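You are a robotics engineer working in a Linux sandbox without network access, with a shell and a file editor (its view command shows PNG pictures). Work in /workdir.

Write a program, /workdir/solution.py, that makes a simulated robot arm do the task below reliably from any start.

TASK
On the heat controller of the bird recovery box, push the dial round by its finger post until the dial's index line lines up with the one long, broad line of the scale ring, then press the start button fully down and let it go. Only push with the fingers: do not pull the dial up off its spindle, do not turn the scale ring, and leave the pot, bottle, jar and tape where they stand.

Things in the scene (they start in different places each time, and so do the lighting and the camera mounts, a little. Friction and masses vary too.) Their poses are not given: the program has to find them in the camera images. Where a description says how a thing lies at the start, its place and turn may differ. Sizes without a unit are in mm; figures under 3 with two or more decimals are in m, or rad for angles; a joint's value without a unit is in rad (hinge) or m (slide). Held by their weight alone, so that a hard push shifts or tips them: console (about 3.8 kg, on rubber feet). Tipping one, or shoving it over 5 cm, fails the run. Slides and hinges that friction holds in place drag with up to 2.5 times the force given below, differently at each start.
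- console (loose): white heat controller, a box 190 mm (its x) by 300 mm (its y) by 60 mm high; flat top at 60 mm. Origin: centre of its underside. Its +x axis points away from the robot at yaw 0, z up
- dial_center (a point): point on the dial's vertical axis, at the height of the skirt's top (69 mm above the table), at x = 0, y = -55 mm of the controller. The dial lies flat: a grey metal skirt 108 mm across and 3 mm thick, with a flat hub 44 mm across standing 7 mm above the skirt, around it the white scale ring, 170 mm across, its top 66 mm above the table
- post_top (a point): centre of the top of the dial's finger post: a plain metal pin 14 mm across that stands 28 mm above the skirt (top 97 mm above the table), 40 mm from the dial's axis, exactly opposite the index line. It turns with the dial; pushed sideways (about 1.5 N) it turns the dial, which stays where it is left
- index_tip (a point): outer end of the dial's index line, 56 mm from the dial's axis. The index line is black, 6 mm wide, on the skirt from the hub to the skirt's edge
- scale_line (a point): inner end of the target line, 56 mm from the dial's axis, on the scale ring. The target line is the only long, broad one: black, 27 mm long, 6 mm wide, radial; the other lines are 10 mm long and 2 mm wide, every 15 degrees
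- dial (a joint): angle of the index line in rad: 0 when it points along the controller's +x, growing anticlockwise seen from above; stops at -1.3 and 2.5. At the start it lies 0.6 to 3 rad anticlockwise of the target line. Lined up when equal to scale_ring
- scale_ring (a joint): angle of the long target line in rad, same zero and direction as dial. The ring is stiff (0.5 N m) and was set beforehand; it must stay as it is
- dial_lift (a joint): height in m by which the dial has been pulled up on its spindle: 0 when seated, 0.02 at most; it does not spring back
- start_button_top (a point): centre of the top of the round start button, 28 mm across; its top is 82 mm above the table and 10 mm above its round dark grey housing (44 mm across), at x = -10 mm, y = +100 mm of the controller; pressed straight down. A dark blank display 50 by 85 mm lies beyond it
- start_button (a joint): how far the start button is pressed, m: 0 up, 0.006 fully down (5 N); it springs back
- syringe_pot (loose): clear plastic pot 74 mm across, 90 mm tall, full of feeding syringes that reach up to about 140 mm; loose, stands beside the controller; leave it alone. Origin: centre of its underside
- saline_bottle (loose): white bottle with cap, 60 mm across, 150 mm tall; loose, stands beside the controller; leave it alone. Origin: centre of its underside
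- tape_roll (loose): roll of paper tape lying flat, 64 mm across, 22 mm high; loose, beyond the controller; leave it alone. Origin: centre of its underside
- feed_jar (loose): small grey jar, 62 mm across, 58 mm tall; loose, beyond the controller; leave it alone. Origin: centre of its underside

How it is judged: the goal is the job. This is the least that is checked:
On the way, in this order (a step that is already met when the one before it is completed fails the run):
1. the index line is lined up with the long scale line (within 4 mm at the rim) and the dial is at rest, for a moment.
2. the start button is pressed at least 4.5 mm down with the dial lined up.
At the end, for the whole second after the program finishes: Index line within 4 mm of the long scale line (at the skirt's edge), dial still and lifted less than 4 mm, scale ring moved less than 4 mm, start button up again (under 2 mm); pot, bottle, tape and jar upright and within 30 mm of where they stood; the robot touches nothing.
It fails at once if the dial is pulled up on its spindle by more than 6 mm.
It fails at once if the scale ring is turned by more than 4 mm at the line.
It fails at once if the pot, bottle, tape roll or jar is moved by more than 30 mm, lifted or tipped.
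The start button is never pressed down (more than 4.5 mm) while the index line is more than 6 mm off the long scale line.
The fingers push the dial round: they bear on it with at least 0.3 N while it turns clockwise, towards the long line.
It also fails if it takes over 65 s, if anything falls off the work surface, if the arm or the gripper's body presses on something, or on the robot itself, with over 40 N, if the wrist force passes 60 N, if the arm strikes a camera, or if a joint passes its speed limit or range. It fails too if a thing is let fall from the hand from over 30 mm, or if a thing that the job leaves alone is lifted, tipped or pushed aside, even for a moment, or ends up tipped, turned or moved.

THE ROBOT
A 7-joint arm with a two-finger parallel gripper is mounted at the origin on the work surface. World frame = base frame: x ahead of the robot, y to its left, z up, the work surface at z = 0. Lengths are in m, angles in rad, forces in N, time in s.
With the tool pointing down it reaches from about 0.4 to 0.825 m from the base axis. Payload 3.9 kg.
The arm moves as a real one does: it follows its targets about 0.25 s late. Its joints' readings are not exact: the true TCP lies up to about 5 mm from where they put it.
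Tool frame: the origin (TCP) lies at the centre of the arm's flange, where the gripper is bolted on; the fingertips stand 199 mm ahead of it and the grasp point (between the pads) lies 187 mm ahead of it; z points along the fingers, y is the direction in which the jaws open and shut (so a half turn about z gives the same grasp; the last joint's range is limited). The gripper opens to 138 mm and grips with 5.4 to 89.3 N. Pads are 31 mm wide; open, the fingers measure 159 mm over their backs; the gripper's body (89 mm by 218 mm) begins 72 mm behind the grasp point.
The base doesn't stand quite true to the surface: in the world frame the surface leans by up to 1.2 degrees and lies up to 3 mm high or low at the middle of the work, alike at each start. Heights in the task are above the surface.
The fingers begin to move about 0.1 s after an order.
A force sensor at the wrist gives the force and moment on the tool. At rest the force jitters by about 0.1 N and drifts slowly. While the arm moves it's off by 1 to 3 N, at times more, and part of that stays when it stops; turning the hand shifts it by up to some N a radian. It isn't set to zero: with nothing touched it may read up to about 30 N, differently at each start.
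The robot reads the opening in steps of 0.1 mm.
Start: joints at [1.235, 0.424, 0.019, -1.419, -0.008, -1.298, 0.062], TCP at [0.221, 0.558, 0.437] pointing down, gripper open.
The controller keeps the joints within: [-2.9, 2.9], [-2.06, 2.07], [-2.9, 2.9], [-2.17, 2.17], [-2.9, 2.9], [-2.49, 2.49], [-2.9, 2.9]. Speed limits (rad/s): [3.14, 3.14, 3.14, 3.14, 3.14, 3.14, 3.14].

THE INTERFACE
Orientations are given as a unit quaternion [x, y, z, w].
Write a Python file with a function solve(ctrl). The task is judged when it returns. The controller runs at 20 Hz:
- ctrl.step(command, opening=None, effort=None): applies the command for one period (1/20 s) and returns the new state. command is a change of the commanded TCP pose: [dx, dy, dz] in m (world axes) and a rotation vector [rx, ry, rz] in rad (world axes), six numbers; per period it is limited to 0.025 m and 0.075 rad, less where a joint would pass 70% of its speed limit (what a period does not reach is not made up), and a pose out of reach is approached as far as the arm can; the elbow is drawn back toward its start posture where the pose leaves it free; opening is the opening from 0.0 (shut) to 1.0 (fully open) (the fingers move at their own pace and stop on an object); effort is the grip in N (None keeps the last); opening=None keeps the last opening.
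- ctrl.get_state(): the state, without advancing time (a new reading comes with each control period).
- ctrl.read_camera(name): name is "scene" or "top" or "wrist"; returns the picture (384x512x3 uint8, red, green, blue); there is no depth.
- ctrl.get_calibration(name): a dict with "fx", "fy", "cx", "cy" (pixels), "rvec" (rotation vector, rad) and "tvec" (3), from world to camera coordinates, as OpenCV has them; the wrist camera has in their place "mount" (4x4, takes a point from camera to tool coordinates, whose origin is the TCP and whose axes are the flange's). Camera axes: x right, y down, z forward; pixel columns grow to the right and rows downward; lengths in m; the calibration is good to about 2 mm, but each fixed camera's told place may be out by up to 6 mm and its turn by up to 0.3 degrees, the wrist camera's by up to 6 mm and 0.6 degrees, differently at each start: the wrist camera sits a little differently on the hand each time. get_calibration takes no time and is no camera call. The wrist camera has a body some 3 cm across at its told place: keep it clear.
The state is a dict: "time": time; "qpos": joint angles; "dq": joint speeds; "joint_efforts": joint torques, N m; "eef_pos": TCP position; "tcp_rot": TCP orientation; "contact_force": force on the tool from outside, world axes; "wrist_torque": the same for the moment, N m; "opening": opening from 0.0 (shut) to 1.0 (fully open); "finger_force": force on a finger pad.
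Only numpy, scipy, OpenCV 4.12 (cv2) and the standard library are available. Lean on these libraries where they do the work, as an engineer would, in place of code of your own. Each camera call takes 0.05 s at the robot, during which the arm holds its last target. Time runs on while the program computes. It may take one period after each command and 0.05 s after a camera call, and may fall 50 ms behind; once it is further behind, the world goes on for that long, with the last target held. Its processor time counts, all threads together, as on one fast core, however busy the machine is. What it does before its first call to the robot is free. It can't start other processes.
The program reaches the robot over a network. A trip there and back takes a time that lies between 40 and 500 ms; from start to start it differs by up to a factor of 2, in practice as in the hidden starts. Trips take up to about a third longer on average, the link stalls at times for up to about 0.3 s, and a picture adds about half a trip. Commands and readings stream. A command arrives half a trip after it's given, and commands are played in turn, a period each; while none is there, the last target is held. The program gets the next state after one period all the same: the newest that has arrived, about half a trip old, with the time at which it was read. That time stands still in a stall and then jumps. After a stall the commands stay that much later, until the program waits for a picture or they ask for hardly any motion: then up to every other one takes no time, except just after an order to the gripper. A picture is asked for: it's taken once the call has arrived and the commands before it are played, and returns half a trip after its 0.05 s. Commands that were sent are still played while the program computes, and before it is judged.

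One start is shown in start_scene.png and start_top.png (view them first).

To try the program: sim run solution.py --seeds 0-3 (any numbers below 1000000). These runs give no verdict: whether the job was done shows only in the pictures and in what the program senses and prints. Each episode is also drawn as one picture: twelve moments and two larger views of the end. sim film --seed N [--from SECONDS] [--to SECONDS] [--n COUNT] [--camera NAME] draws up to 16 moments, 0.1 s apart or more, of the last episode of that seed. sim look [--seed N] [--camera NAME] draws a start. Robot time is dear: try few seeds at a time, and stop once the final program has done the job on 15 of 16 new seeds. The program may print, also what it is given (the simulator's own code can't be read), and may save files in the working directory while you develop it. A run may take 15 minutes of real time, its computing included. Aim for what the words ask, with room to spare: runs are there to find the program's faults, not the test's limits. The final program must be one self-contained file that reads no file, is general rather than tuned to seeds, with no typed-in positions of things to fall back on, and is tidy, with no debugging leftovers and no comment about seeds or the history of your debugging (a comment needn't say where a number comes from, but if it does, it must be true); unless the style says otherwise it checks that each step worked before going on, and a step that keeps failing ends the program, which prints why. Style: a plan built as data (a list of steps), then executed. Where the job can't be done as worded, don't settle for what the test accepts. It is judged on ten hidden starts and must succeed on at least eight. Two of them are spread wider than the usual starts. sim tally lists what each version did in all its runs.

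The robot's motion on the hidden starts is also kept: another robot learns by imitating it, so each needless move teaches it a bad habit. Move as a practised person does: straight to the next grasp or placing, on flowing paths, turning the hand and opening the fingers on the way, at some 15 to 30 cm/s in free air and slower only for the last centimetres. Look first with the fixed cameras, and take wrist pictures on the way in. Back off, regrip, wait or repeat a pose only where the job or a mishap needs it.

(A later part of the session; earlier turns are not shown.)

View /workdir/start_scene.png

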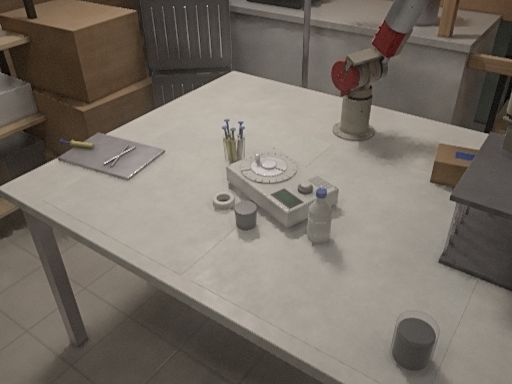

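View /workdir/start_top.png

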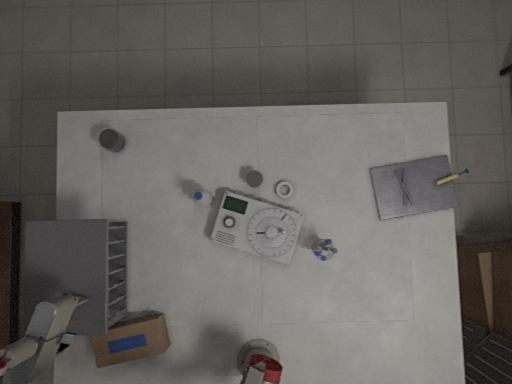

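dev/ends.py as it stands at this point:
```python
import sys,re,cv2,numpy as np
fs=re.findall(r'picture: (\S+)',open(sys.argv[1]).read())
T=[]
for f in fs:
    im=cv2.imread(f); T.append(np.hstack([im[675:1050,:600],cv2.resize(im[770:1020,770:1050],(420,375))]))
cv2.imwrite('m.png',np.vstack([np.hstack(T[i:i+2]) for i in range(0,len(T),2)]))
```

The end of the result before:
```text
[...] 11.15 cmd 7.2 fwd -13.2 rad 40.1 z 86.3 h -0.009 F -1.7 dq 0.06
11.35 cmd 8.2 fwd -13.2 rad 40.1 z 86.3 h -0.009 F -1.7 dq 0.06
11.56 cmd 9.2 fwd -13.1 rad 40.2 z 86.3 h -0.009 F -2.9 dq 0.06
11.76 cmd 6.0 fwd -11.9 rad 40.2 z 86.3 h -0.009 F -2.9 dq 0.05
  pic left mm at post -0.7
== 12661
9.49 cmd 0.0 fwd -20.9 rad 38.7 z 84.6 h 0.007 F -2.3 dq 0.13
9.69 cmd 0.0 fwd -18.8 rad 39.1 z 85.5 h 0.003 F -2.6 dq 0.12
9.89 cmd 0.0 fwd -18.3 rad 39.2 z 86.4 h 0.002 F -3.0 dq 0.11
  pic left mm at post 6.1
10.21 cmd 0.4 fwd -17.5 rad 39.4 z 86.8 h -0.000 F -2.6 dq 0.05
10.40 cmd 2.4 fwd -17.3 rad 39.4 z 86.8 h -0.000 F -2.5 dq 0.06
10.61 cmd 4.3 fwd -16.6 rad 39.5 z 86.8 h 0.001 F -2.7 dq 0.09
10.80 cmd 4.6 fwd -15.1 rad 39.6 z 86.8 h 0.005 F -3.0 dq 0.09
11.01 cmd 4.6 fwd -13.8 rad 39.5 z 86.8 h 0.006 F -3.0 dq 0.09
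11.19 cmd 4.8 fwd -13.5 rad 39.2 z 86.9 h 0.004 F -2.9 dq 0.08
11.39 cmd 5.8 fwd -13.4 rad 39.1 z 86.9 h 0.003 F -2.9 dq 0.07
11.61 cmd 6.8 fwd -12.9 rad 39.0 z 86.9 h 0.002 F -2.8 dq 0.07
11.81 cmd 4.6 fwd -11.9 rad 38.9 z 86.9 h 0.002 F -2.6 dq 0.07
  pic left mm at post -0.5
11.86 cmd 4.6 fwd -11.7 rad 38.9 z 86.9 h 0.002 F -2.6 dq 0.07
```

```bash
cd /workdir; sim run solution.py --seeds 4000-4007 | tee dev/f1.txt | grep -v -e drawn -e printed; python3 dev/ends.py dev/f1.txt; cp m.png m2.png; sim run solution.py --seeds 4008-4015 | tee dev/f2.txt | grep -v -e drawn -e printed; python3 dev/ends.py dev/f2.txt
```

View /workdir/m2.png

View /workdir/m.png

```text
seed 4000: ran (18.27 s, 0.2 s of it while the program computed)
  peaks (forces smoothed over 0.04 s; joint_speed as a share of its limit): {'wrist_N': 13.87, 'joint_speed': 0.33}
    index line 0.0 mm from the long scale line
    button down on its end stop, with 10 N
    done
seed 4001: ran (23.37 s, 0.22 s of it while the program computed)
  peaks (forces smoothed over 0.04 s; joint_speed as a share of its limit): {'wrist_N': 13.62, 'joint_speed': 0.34}
    line up the index: the index line is 2.5 mm off
    index line 2.4 mm from the long scale line
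    button down on its end stop, with 10 N
    done
seed 4002: ran (17.95 s, 0.15 s of it while the program computed)
  peaks (forces smoothed over 0.04 s; joint_speed as a share of its limit): {'wrist_N': 13.82, 'joint_speed': 0.35}
    index line 0.9 mm from the long scale line
    button down on its end stop, with 10 N
    done
seed 4003: ran (17.22 s, 0.22 s of it while the program computed)
  peaks (forces smoothed over 0.04 s; joint_speed as a share of its limit): {'wrist_N': 22.43, 'joint_speed': 0.32}
    index line 1.3 mm from the long scale line
    button down on its end stop, with 12 N
    done
seed 4004: ran (16.33 s, 0.15 s of it while the program computed)
  peaks (forces smoothed over 0.04 s; joint_speed as a share of its limit): {'wrist_N': 16.34, 'joint_speed': 0.35}
    index line 0.6 mm from the long scale line
    button down on its end stop, with 10 N
    done
seed 4005: ran (16.16 s, 0.16 s of it while the program computed)
  peaks (forces smoothed over 0.04 s; joint_speed as a share of its limit): {'wrist_N': 17.77, 'joint_speed': 0.31}
    index line 0.3 mm from the long scale line
    button down on its end stop, with 9 N
    done
seed 4006: ran (14.69 s, 0.12 s of it while the program computed)
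  peaks (forces smoothed over 0.04 s; joint_speed as a share of its limit): {'wrist_N': 20.26, 'joint_speed': 0.32}
    index line 0.4 mm from the long scale line
    button down on its end stop, with 12 N
    done
seed 4007: ran (16.42 s, 0.15 s of it while the program computed)
  peaks (forces smoothed over 0.04 s; joint_speed as a share of its limit): {'wrist_N': 16.17, 'joint_speed': 0.38}
    index line 1.4 mm from the long scale line
    button down on its end stop, with 9 N
    done
8 run
seed 4008: ran (16.57 s, 0.17 s of it while the program computed)
  peaks (forces smoothed over 0.04 s; joint_speed as a share of its limit): {'wrist_N': 13.83, 'joint_speed': 0.33}
    index line 1.5 mm from the long scale line
    button down on its end stop, with 10 N
    done
seed 4009: ran (17.37 s, 0.22 s of it while the program computed)
  peaks (forces smoothed over 0.04 s; joint_speed as a share of its limit): {'wrist_N': 16.22, 'joint_speed': 0.32}
    index line 0.9 mm from the long scale line
    button down on its end stop, with 9 N
    done
seed 4010: ran (17.48 s, 0.22 s of it while the program computed)
  peaks (forces smoothed over 0.04 s; joint_speed as a share of its limit): {'wrist_N': 17.52, 'joint_speed': 0.35}
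    index line 0.6 mm from the long scale line
    button down on its end stop, with 10 N
    done
seed 4011: ran (27.79 s, 0.16 s of it while the program computed)
  peaks (forces smoothed over 0.04 s; joint_speed as a share of its limit): {'wrist_N': 16.35, 'joint_speed': 0.31}
    line up the index: the index line is 2.4 mm off
    line up the index: the index line is 3.4 mm off
    index line 0.7 mm from the long scale line
    button down on its end stop, with 10 N
    done
seed 4012: ran (16.17 s, 0.15 s of it while the program computed)
  peaks (forces smoothed over 0.04 s; joint_speed as a share of its limit): {'wrist_N': 15.52, 'joint_speed': 0.32}
    index line 0.1 mm from the long scale line
    button down on its end stop, with 10 N
    done
seed 4013: ran (15.66 s, 0.16 s of it while the program computed)
  peaks (forces smoothed over 0.04 s; joint_speed as a share of its limit): {'wrist_N': 21.37, 'joint_speed': 0.26}
    index line 0.4 mm from the long scale line
    button down on its end stop, with 9 N
    done
seed 4014: ran (15.77 s, 0.15 s of it while the program computed)
  peaks (forces smoothed over 0.04 s; joint_speed as a share of its limit): {'wrist_N': 14.42, 'joint_speed': 0.33}
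    index line 0.3 mm from the long scale line
    button down on its end stop, with 10 N
    done
seed 4015: ran (17.53 s, 0.15 s of it while the program computed)
  peaks (forces smoothed over 0.04 s; joint_speed as a share of its limit): {'wrist_N': 18.74, 'joint_speed': 0.34}
    index line 0.3 mm from the long scale line
    button down on its end stop, with 10 N
    done
8 run
```

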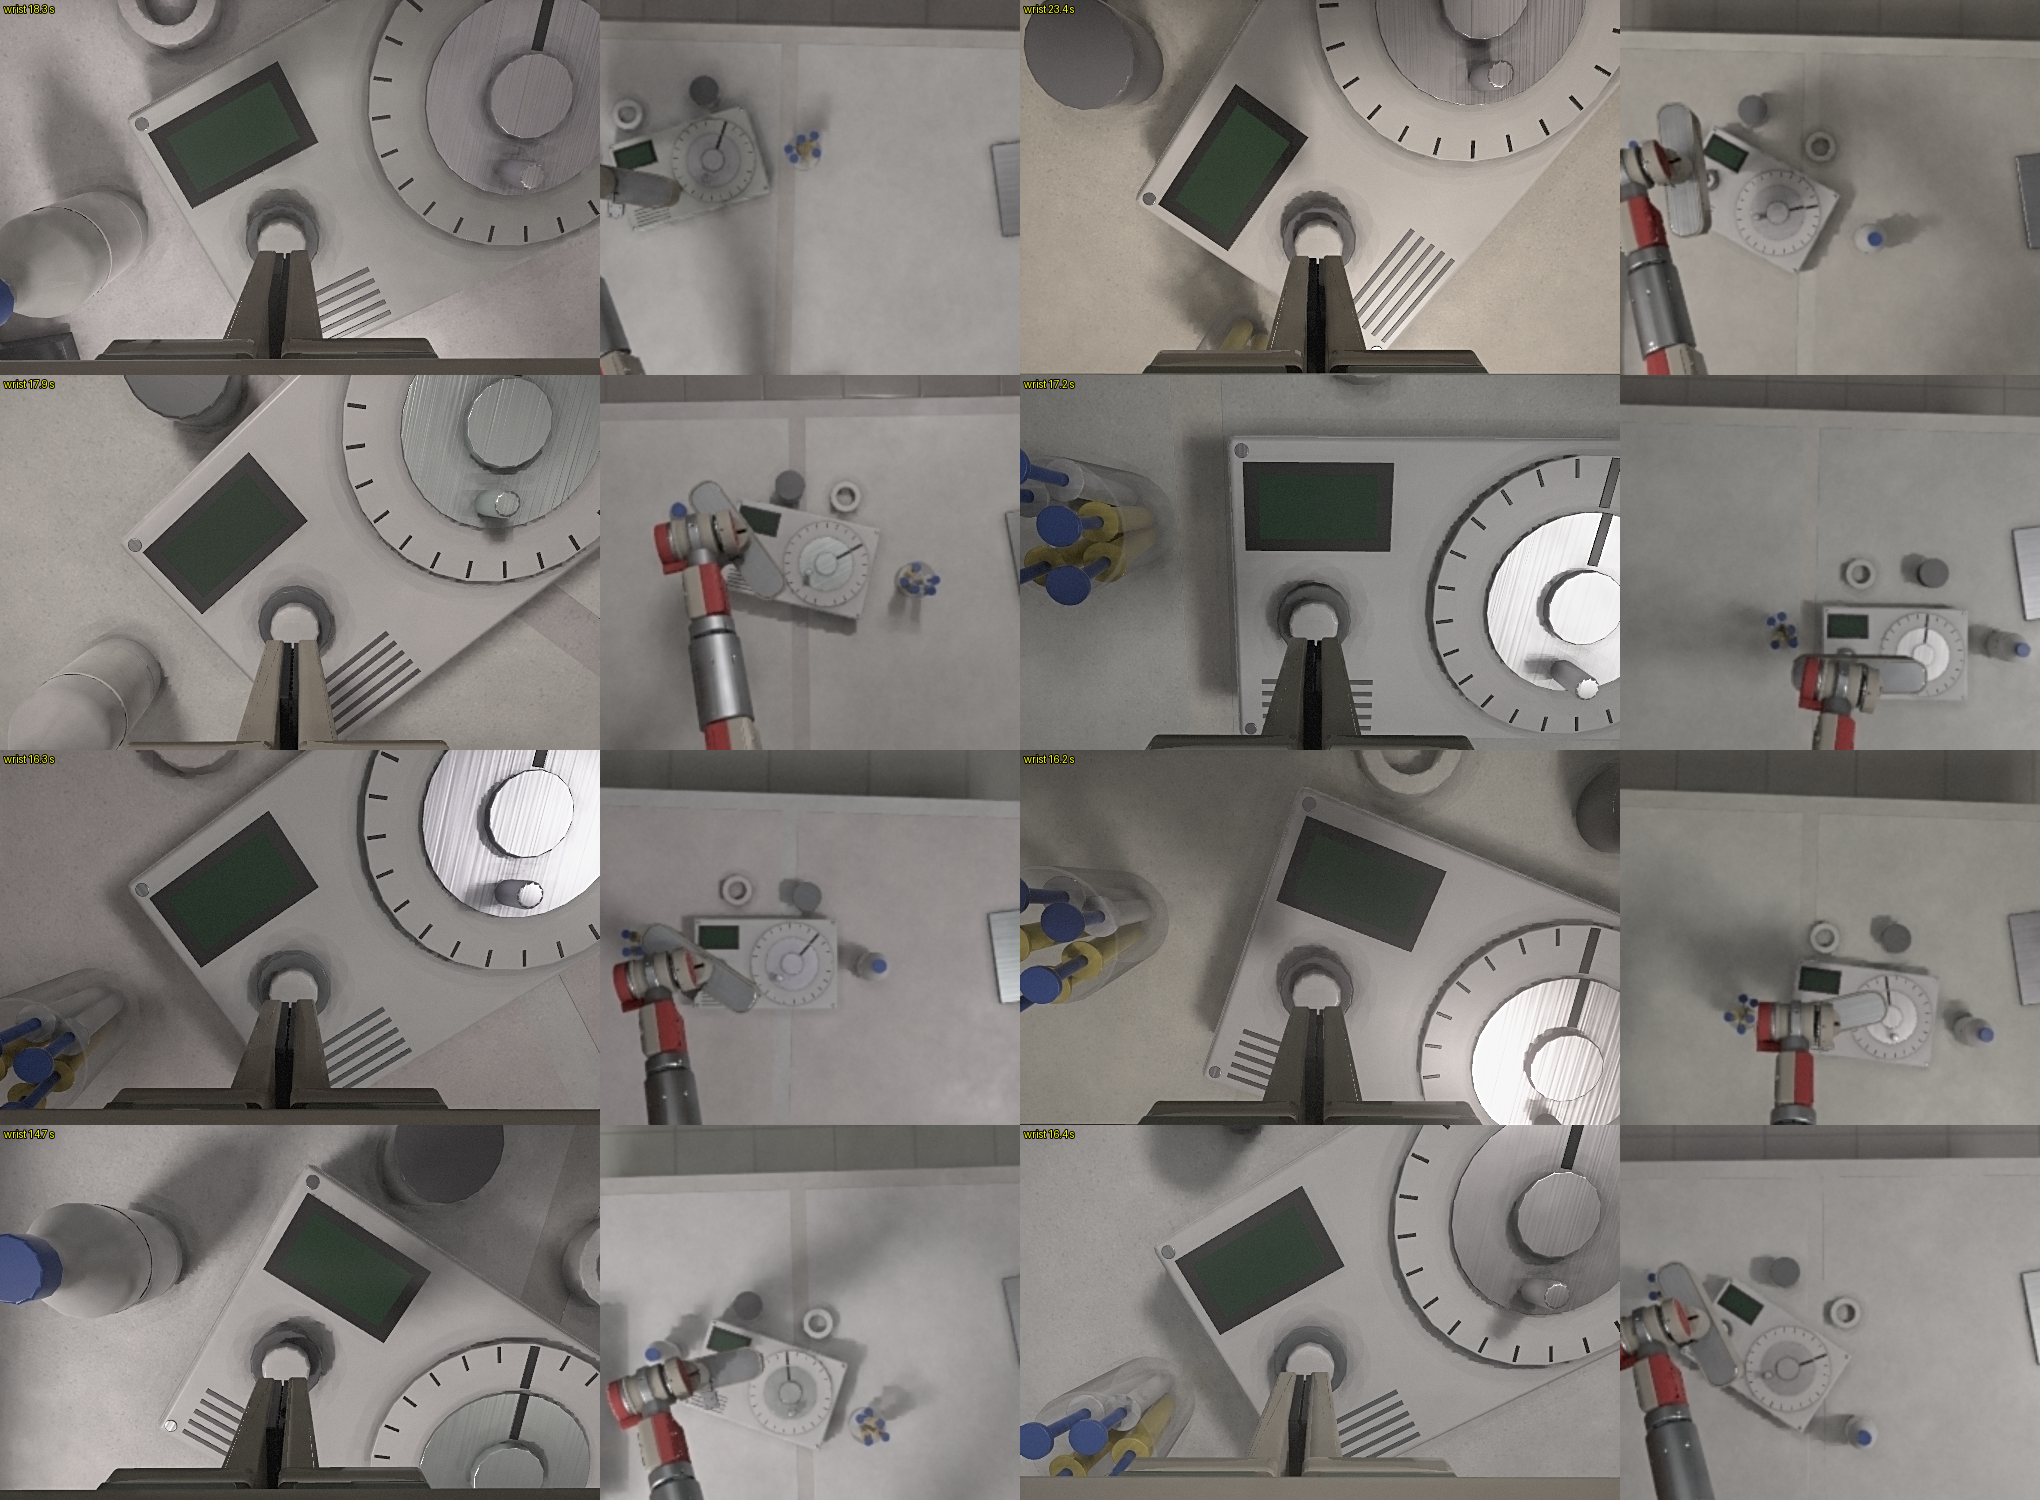

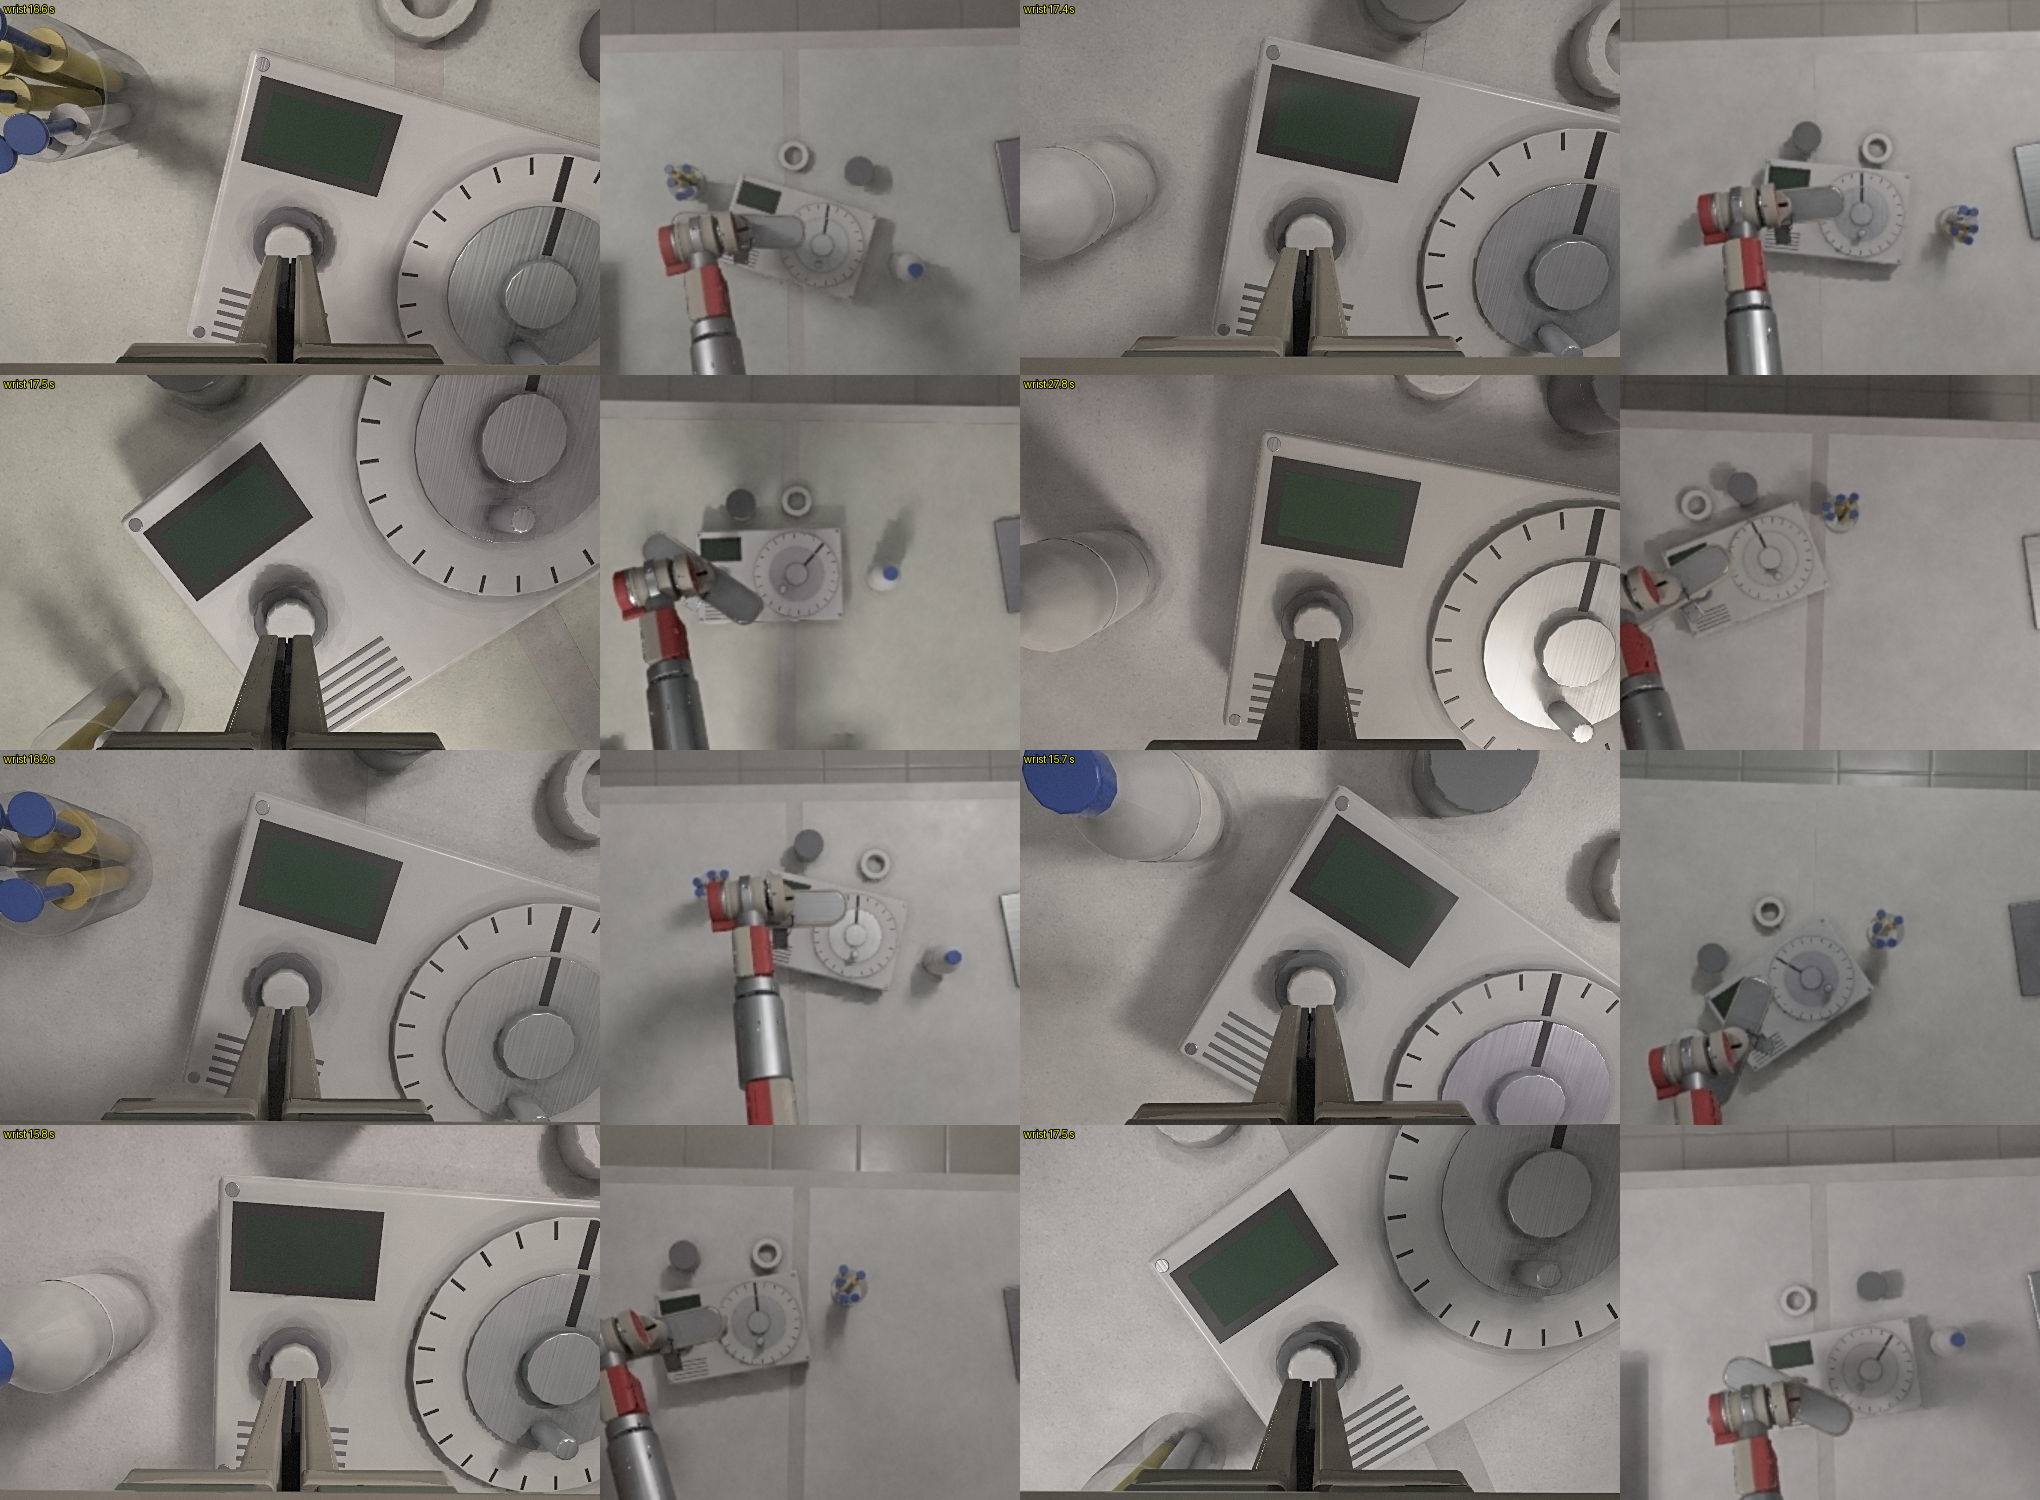

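```bash
cd /workdir; python3 - <<'E'
import re,subprocess,cv2,numpy as np
T=[]
for f in re.findall(r'picture: (\S+)',open('dev/f1.txt').read()+open('dev/f2.txt').read()):
    s=f[:-4].split('_')[-1]
    p=subprocess.run(['sim','look','--seed',s,'--camera','top'],capture_output=True,text=True).stdout.split()[-1]
    a=cv2.resize(cv2.imread(p,0),(600,450)).astype(np.float32); b=cv2.imread(f,0)[675:,600:].astype(np.float32); b*=np.median(a)/np.median(b)
    T.append(cv2.resize(np.clip(np.dstack([b,b,a])*1.4,0,255).astype(np.uint8)[150:370,140:440],None,fx=1.6,fy=1.6,interpolation=cv2.INTER_CUBIC))
cv2.imwrite('m.png',np.vstack([np.hstack(T[i:i+4]) for i in range(0,16,4)]))
E
sim tally | tail -25; grep -n -i -e dbg -e seed solution.py; awk 'length>100' solution.py
```

View /workdir/m.png

```text
versions 1-3: 5 runs
version 4, dev/run.py: 4 runs, on seeds 9,15,18,21; peak wrist force 28 N, highest fall 0 mm, largest shift of a thing to be left alone 0 mm
version 5, dev/run.py: 3 runs, on seeds 11,13-14; peak wrist force 22 N, highest fall 0 mm, largest shift of a thing to be left alone 0 mm
version 6, dev/over.py: 1 runs, on seeds 22; peak wrist force 11 N, highest fall 0 mm, largest shift of a thing to be left alone 0 mm
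version 7, dev/run.py: 3 runs, on seeds 11,13,24; peak wrist force 20 N, highest fall 0 mm, largest shift of a thing to be left alone 0 mm
version 8, dev/over.py: 1 runs, on seeds 22; peak wrist force 20 N, highest fall 0 mm, largest shift of a thing to be left alone 0 mm
version 9, dev/run.py: 4 runs, on seeds 129-130,142,155; peak wrist force 18 N, highest fall 0 mm, largest shift of a thing to be left alone 0 mm
version 10, solution.py: 16 runs, on seeds 2000-2015; peak wrist force 40 N, highest fall 0 mm, largest shift of a thing to be left alone 13 mm
version 11, dev/run.py: 2 runs, on seeds 2008,2013; peak wrist force 29 N, highest fall 0 mm, largest shift of a thing to be left alone 0 mm
version 12, solution.py: 9 runs, on seeds 2013,3000-3007; peak wrist force 21 N, highest fall 0 mm, largest shift of a thing to be left alone 0 mm
version 13, dev/run.py: 3 runs, on seeds 2006,3001-3002; peak wrist force 5 N, highest fall 0 mm, largest shift of a thing to be left alone 0 mm
version 14, dev/run.py: 4 runs, on seeds 11,2006,3001-3002; peak wrist force 5 N, highest fall 0 mm, largest shift of a thing to be left alone 0 mm
version 15, solution.py as it stands: 16 runs, on seeds 4000-4015; peak wrist force 22 N, highest fall 0 mm, largest shift of a thing to be left alone 0 mm
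```

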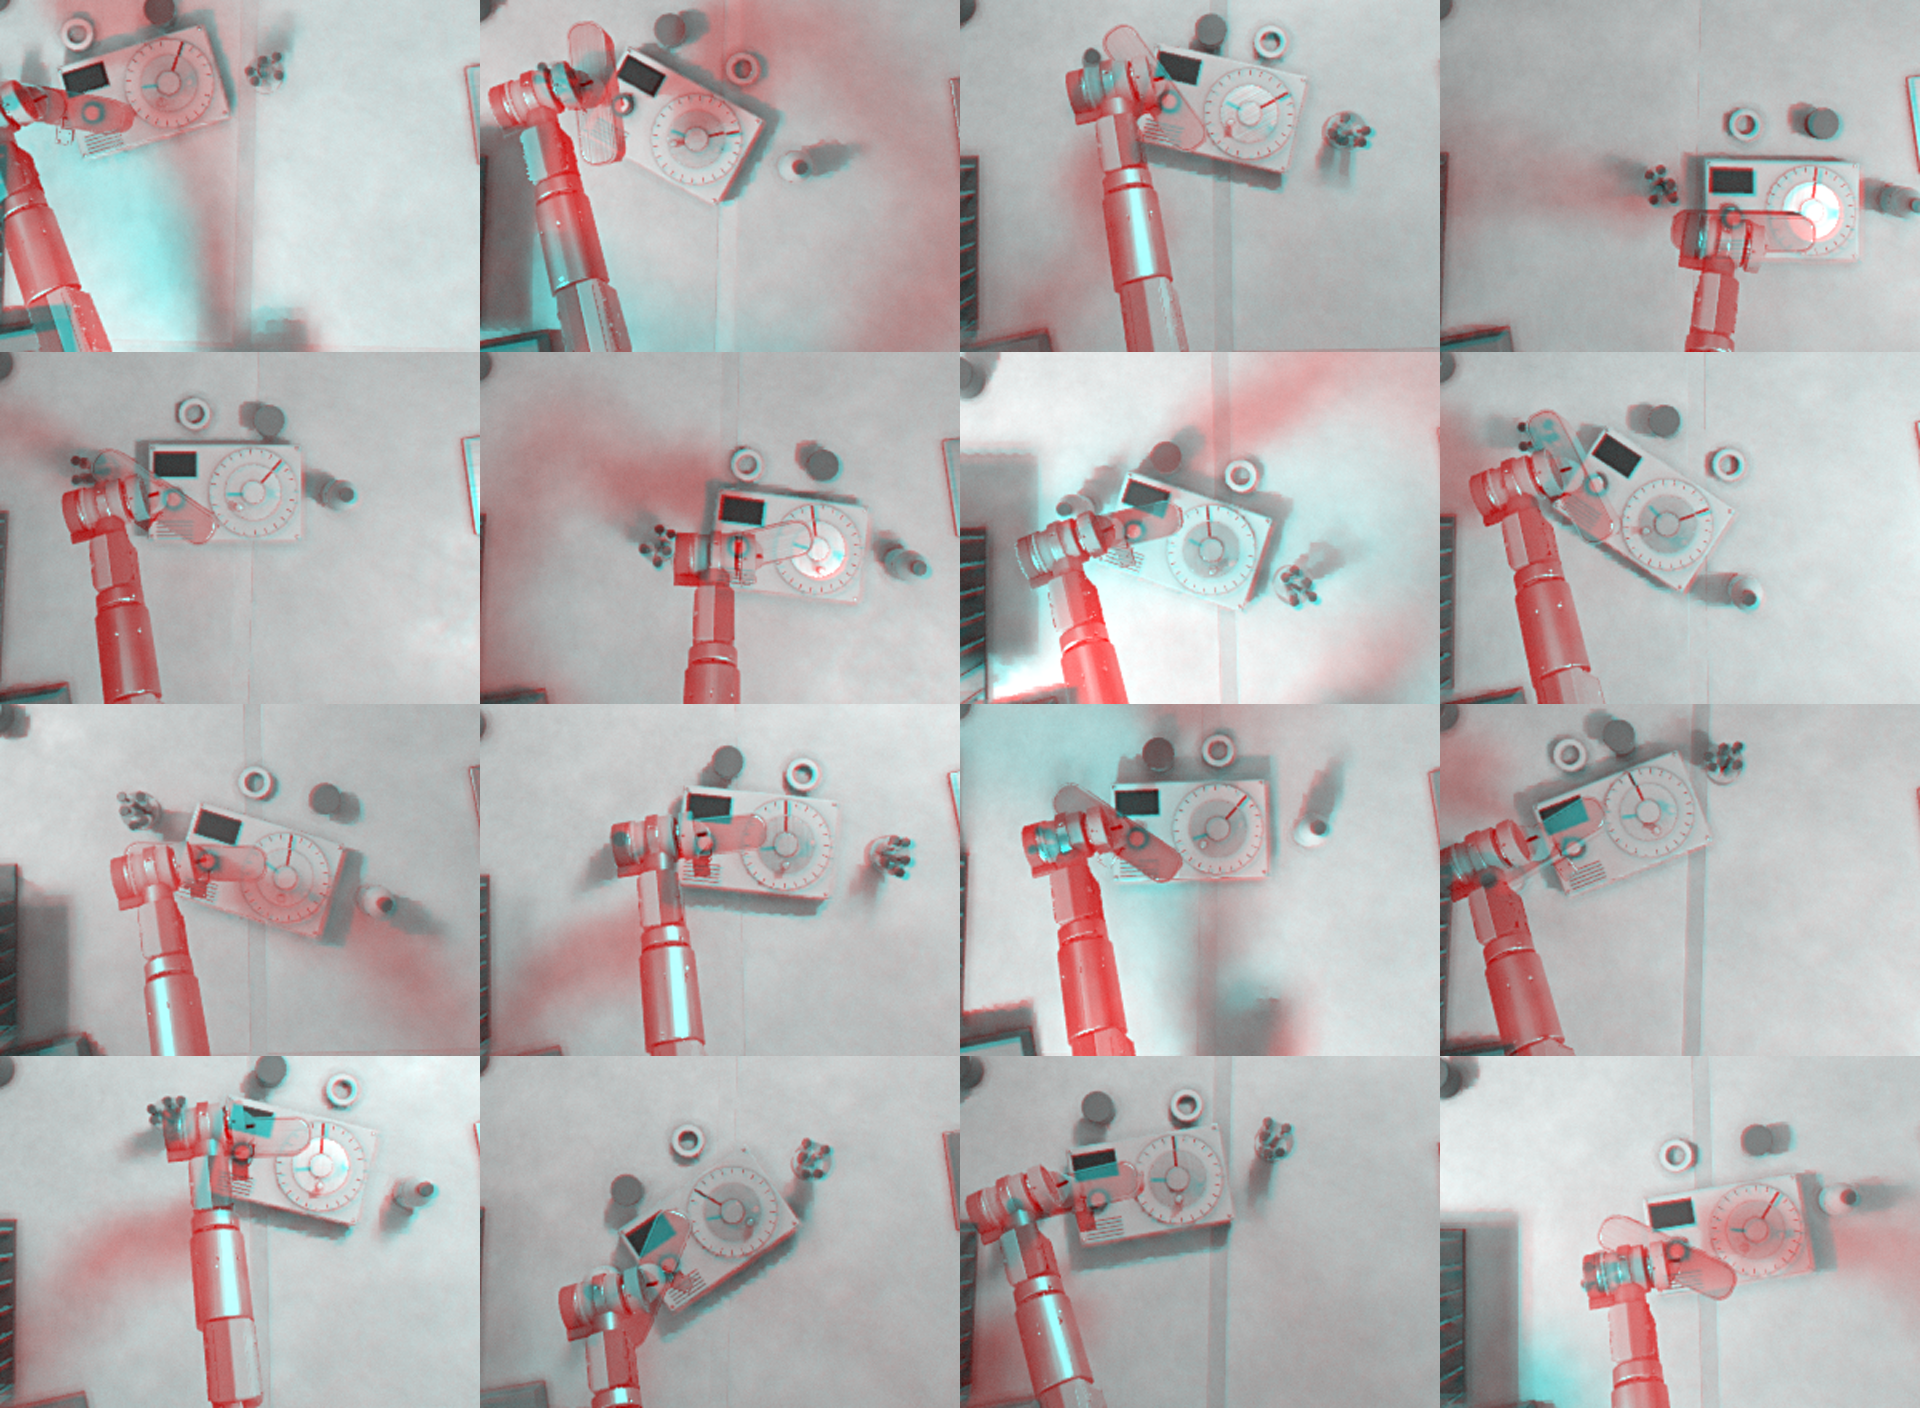

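```bash
cd /workdir; python3 - <<'E'
import glob,subprocess,cv2,numpy as np
T=[]
for s in range(2000,2016):
    f=min(glob.glob(f'pics/film_*_{s}.png'),key=lambda f:int(f.split('_')[1]))
    p=subprocess.run(['sim','look','--seed',str(s),'--camera','top'],capture_output=True,text=True).stdout.split()[-1]
    a=cv2.resize(cv2.imread(p,0),(600,450)).astype(np.float32); b=cv2.imread(f,0)[675:,600:].astype(np.float32); b*=np.median(a)/np.median(b)
    t=cv2.resize(np.clip(np.dstack([b,b,a])*1.3,0,255).astype(np.uint8)[150:370,140:440],None,fx=1.6,fy=1.6,interpolation=cv2.INTER_CUBIC); cv2.putText(t,str(s),(400,340),0,0.7,(0,0,0),2); T.append(t)
cv2.imwrite('m.png',np.vstack([np.hstack(T[i:i+4]) for i in range(0,16,4)]))
E
```

View /workdir/m.png

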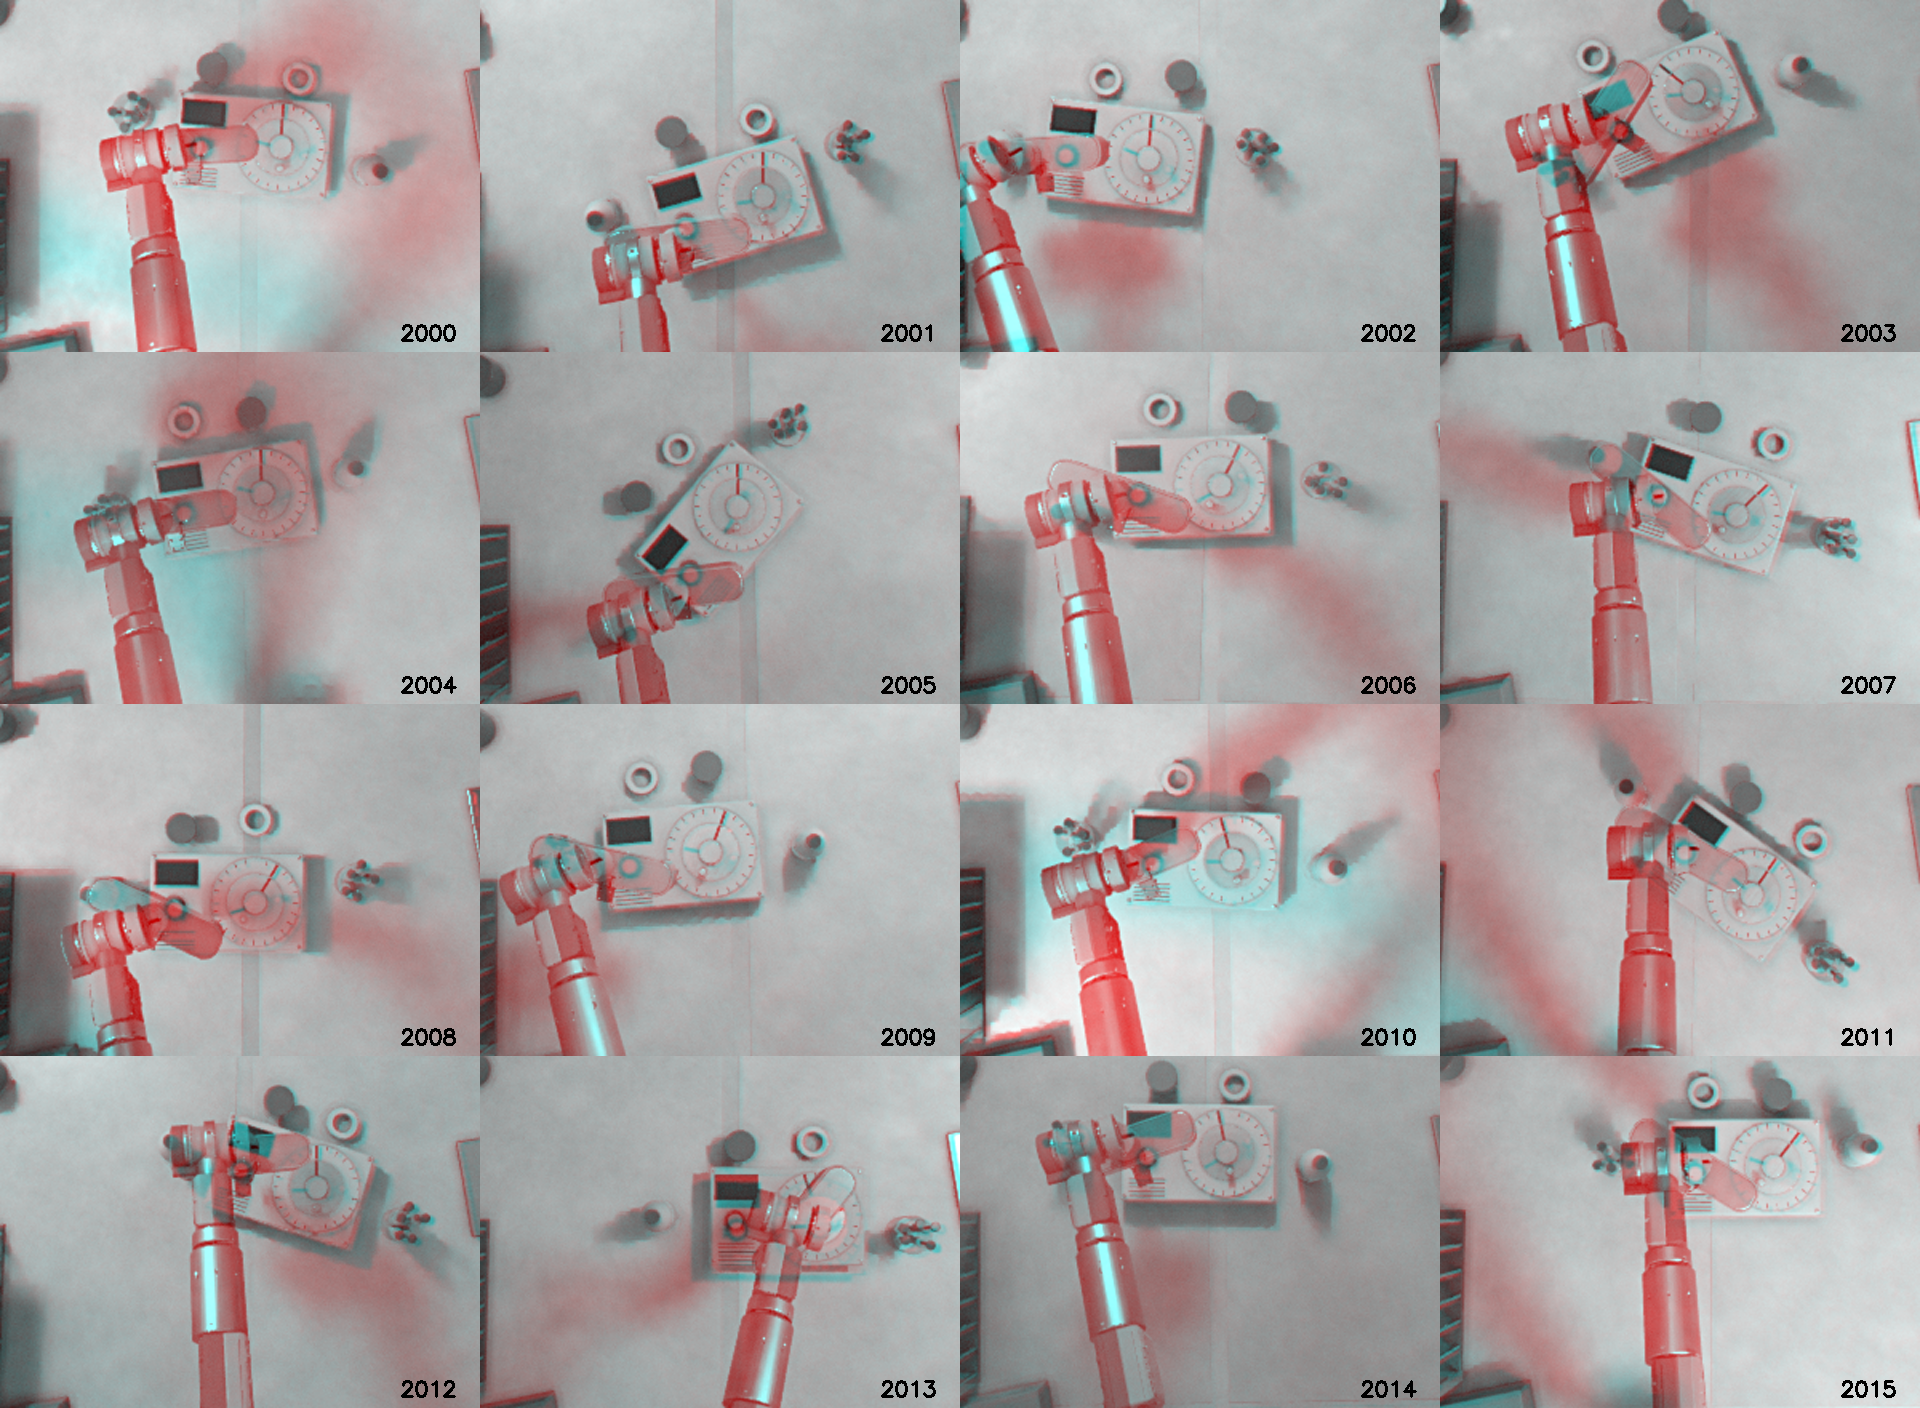

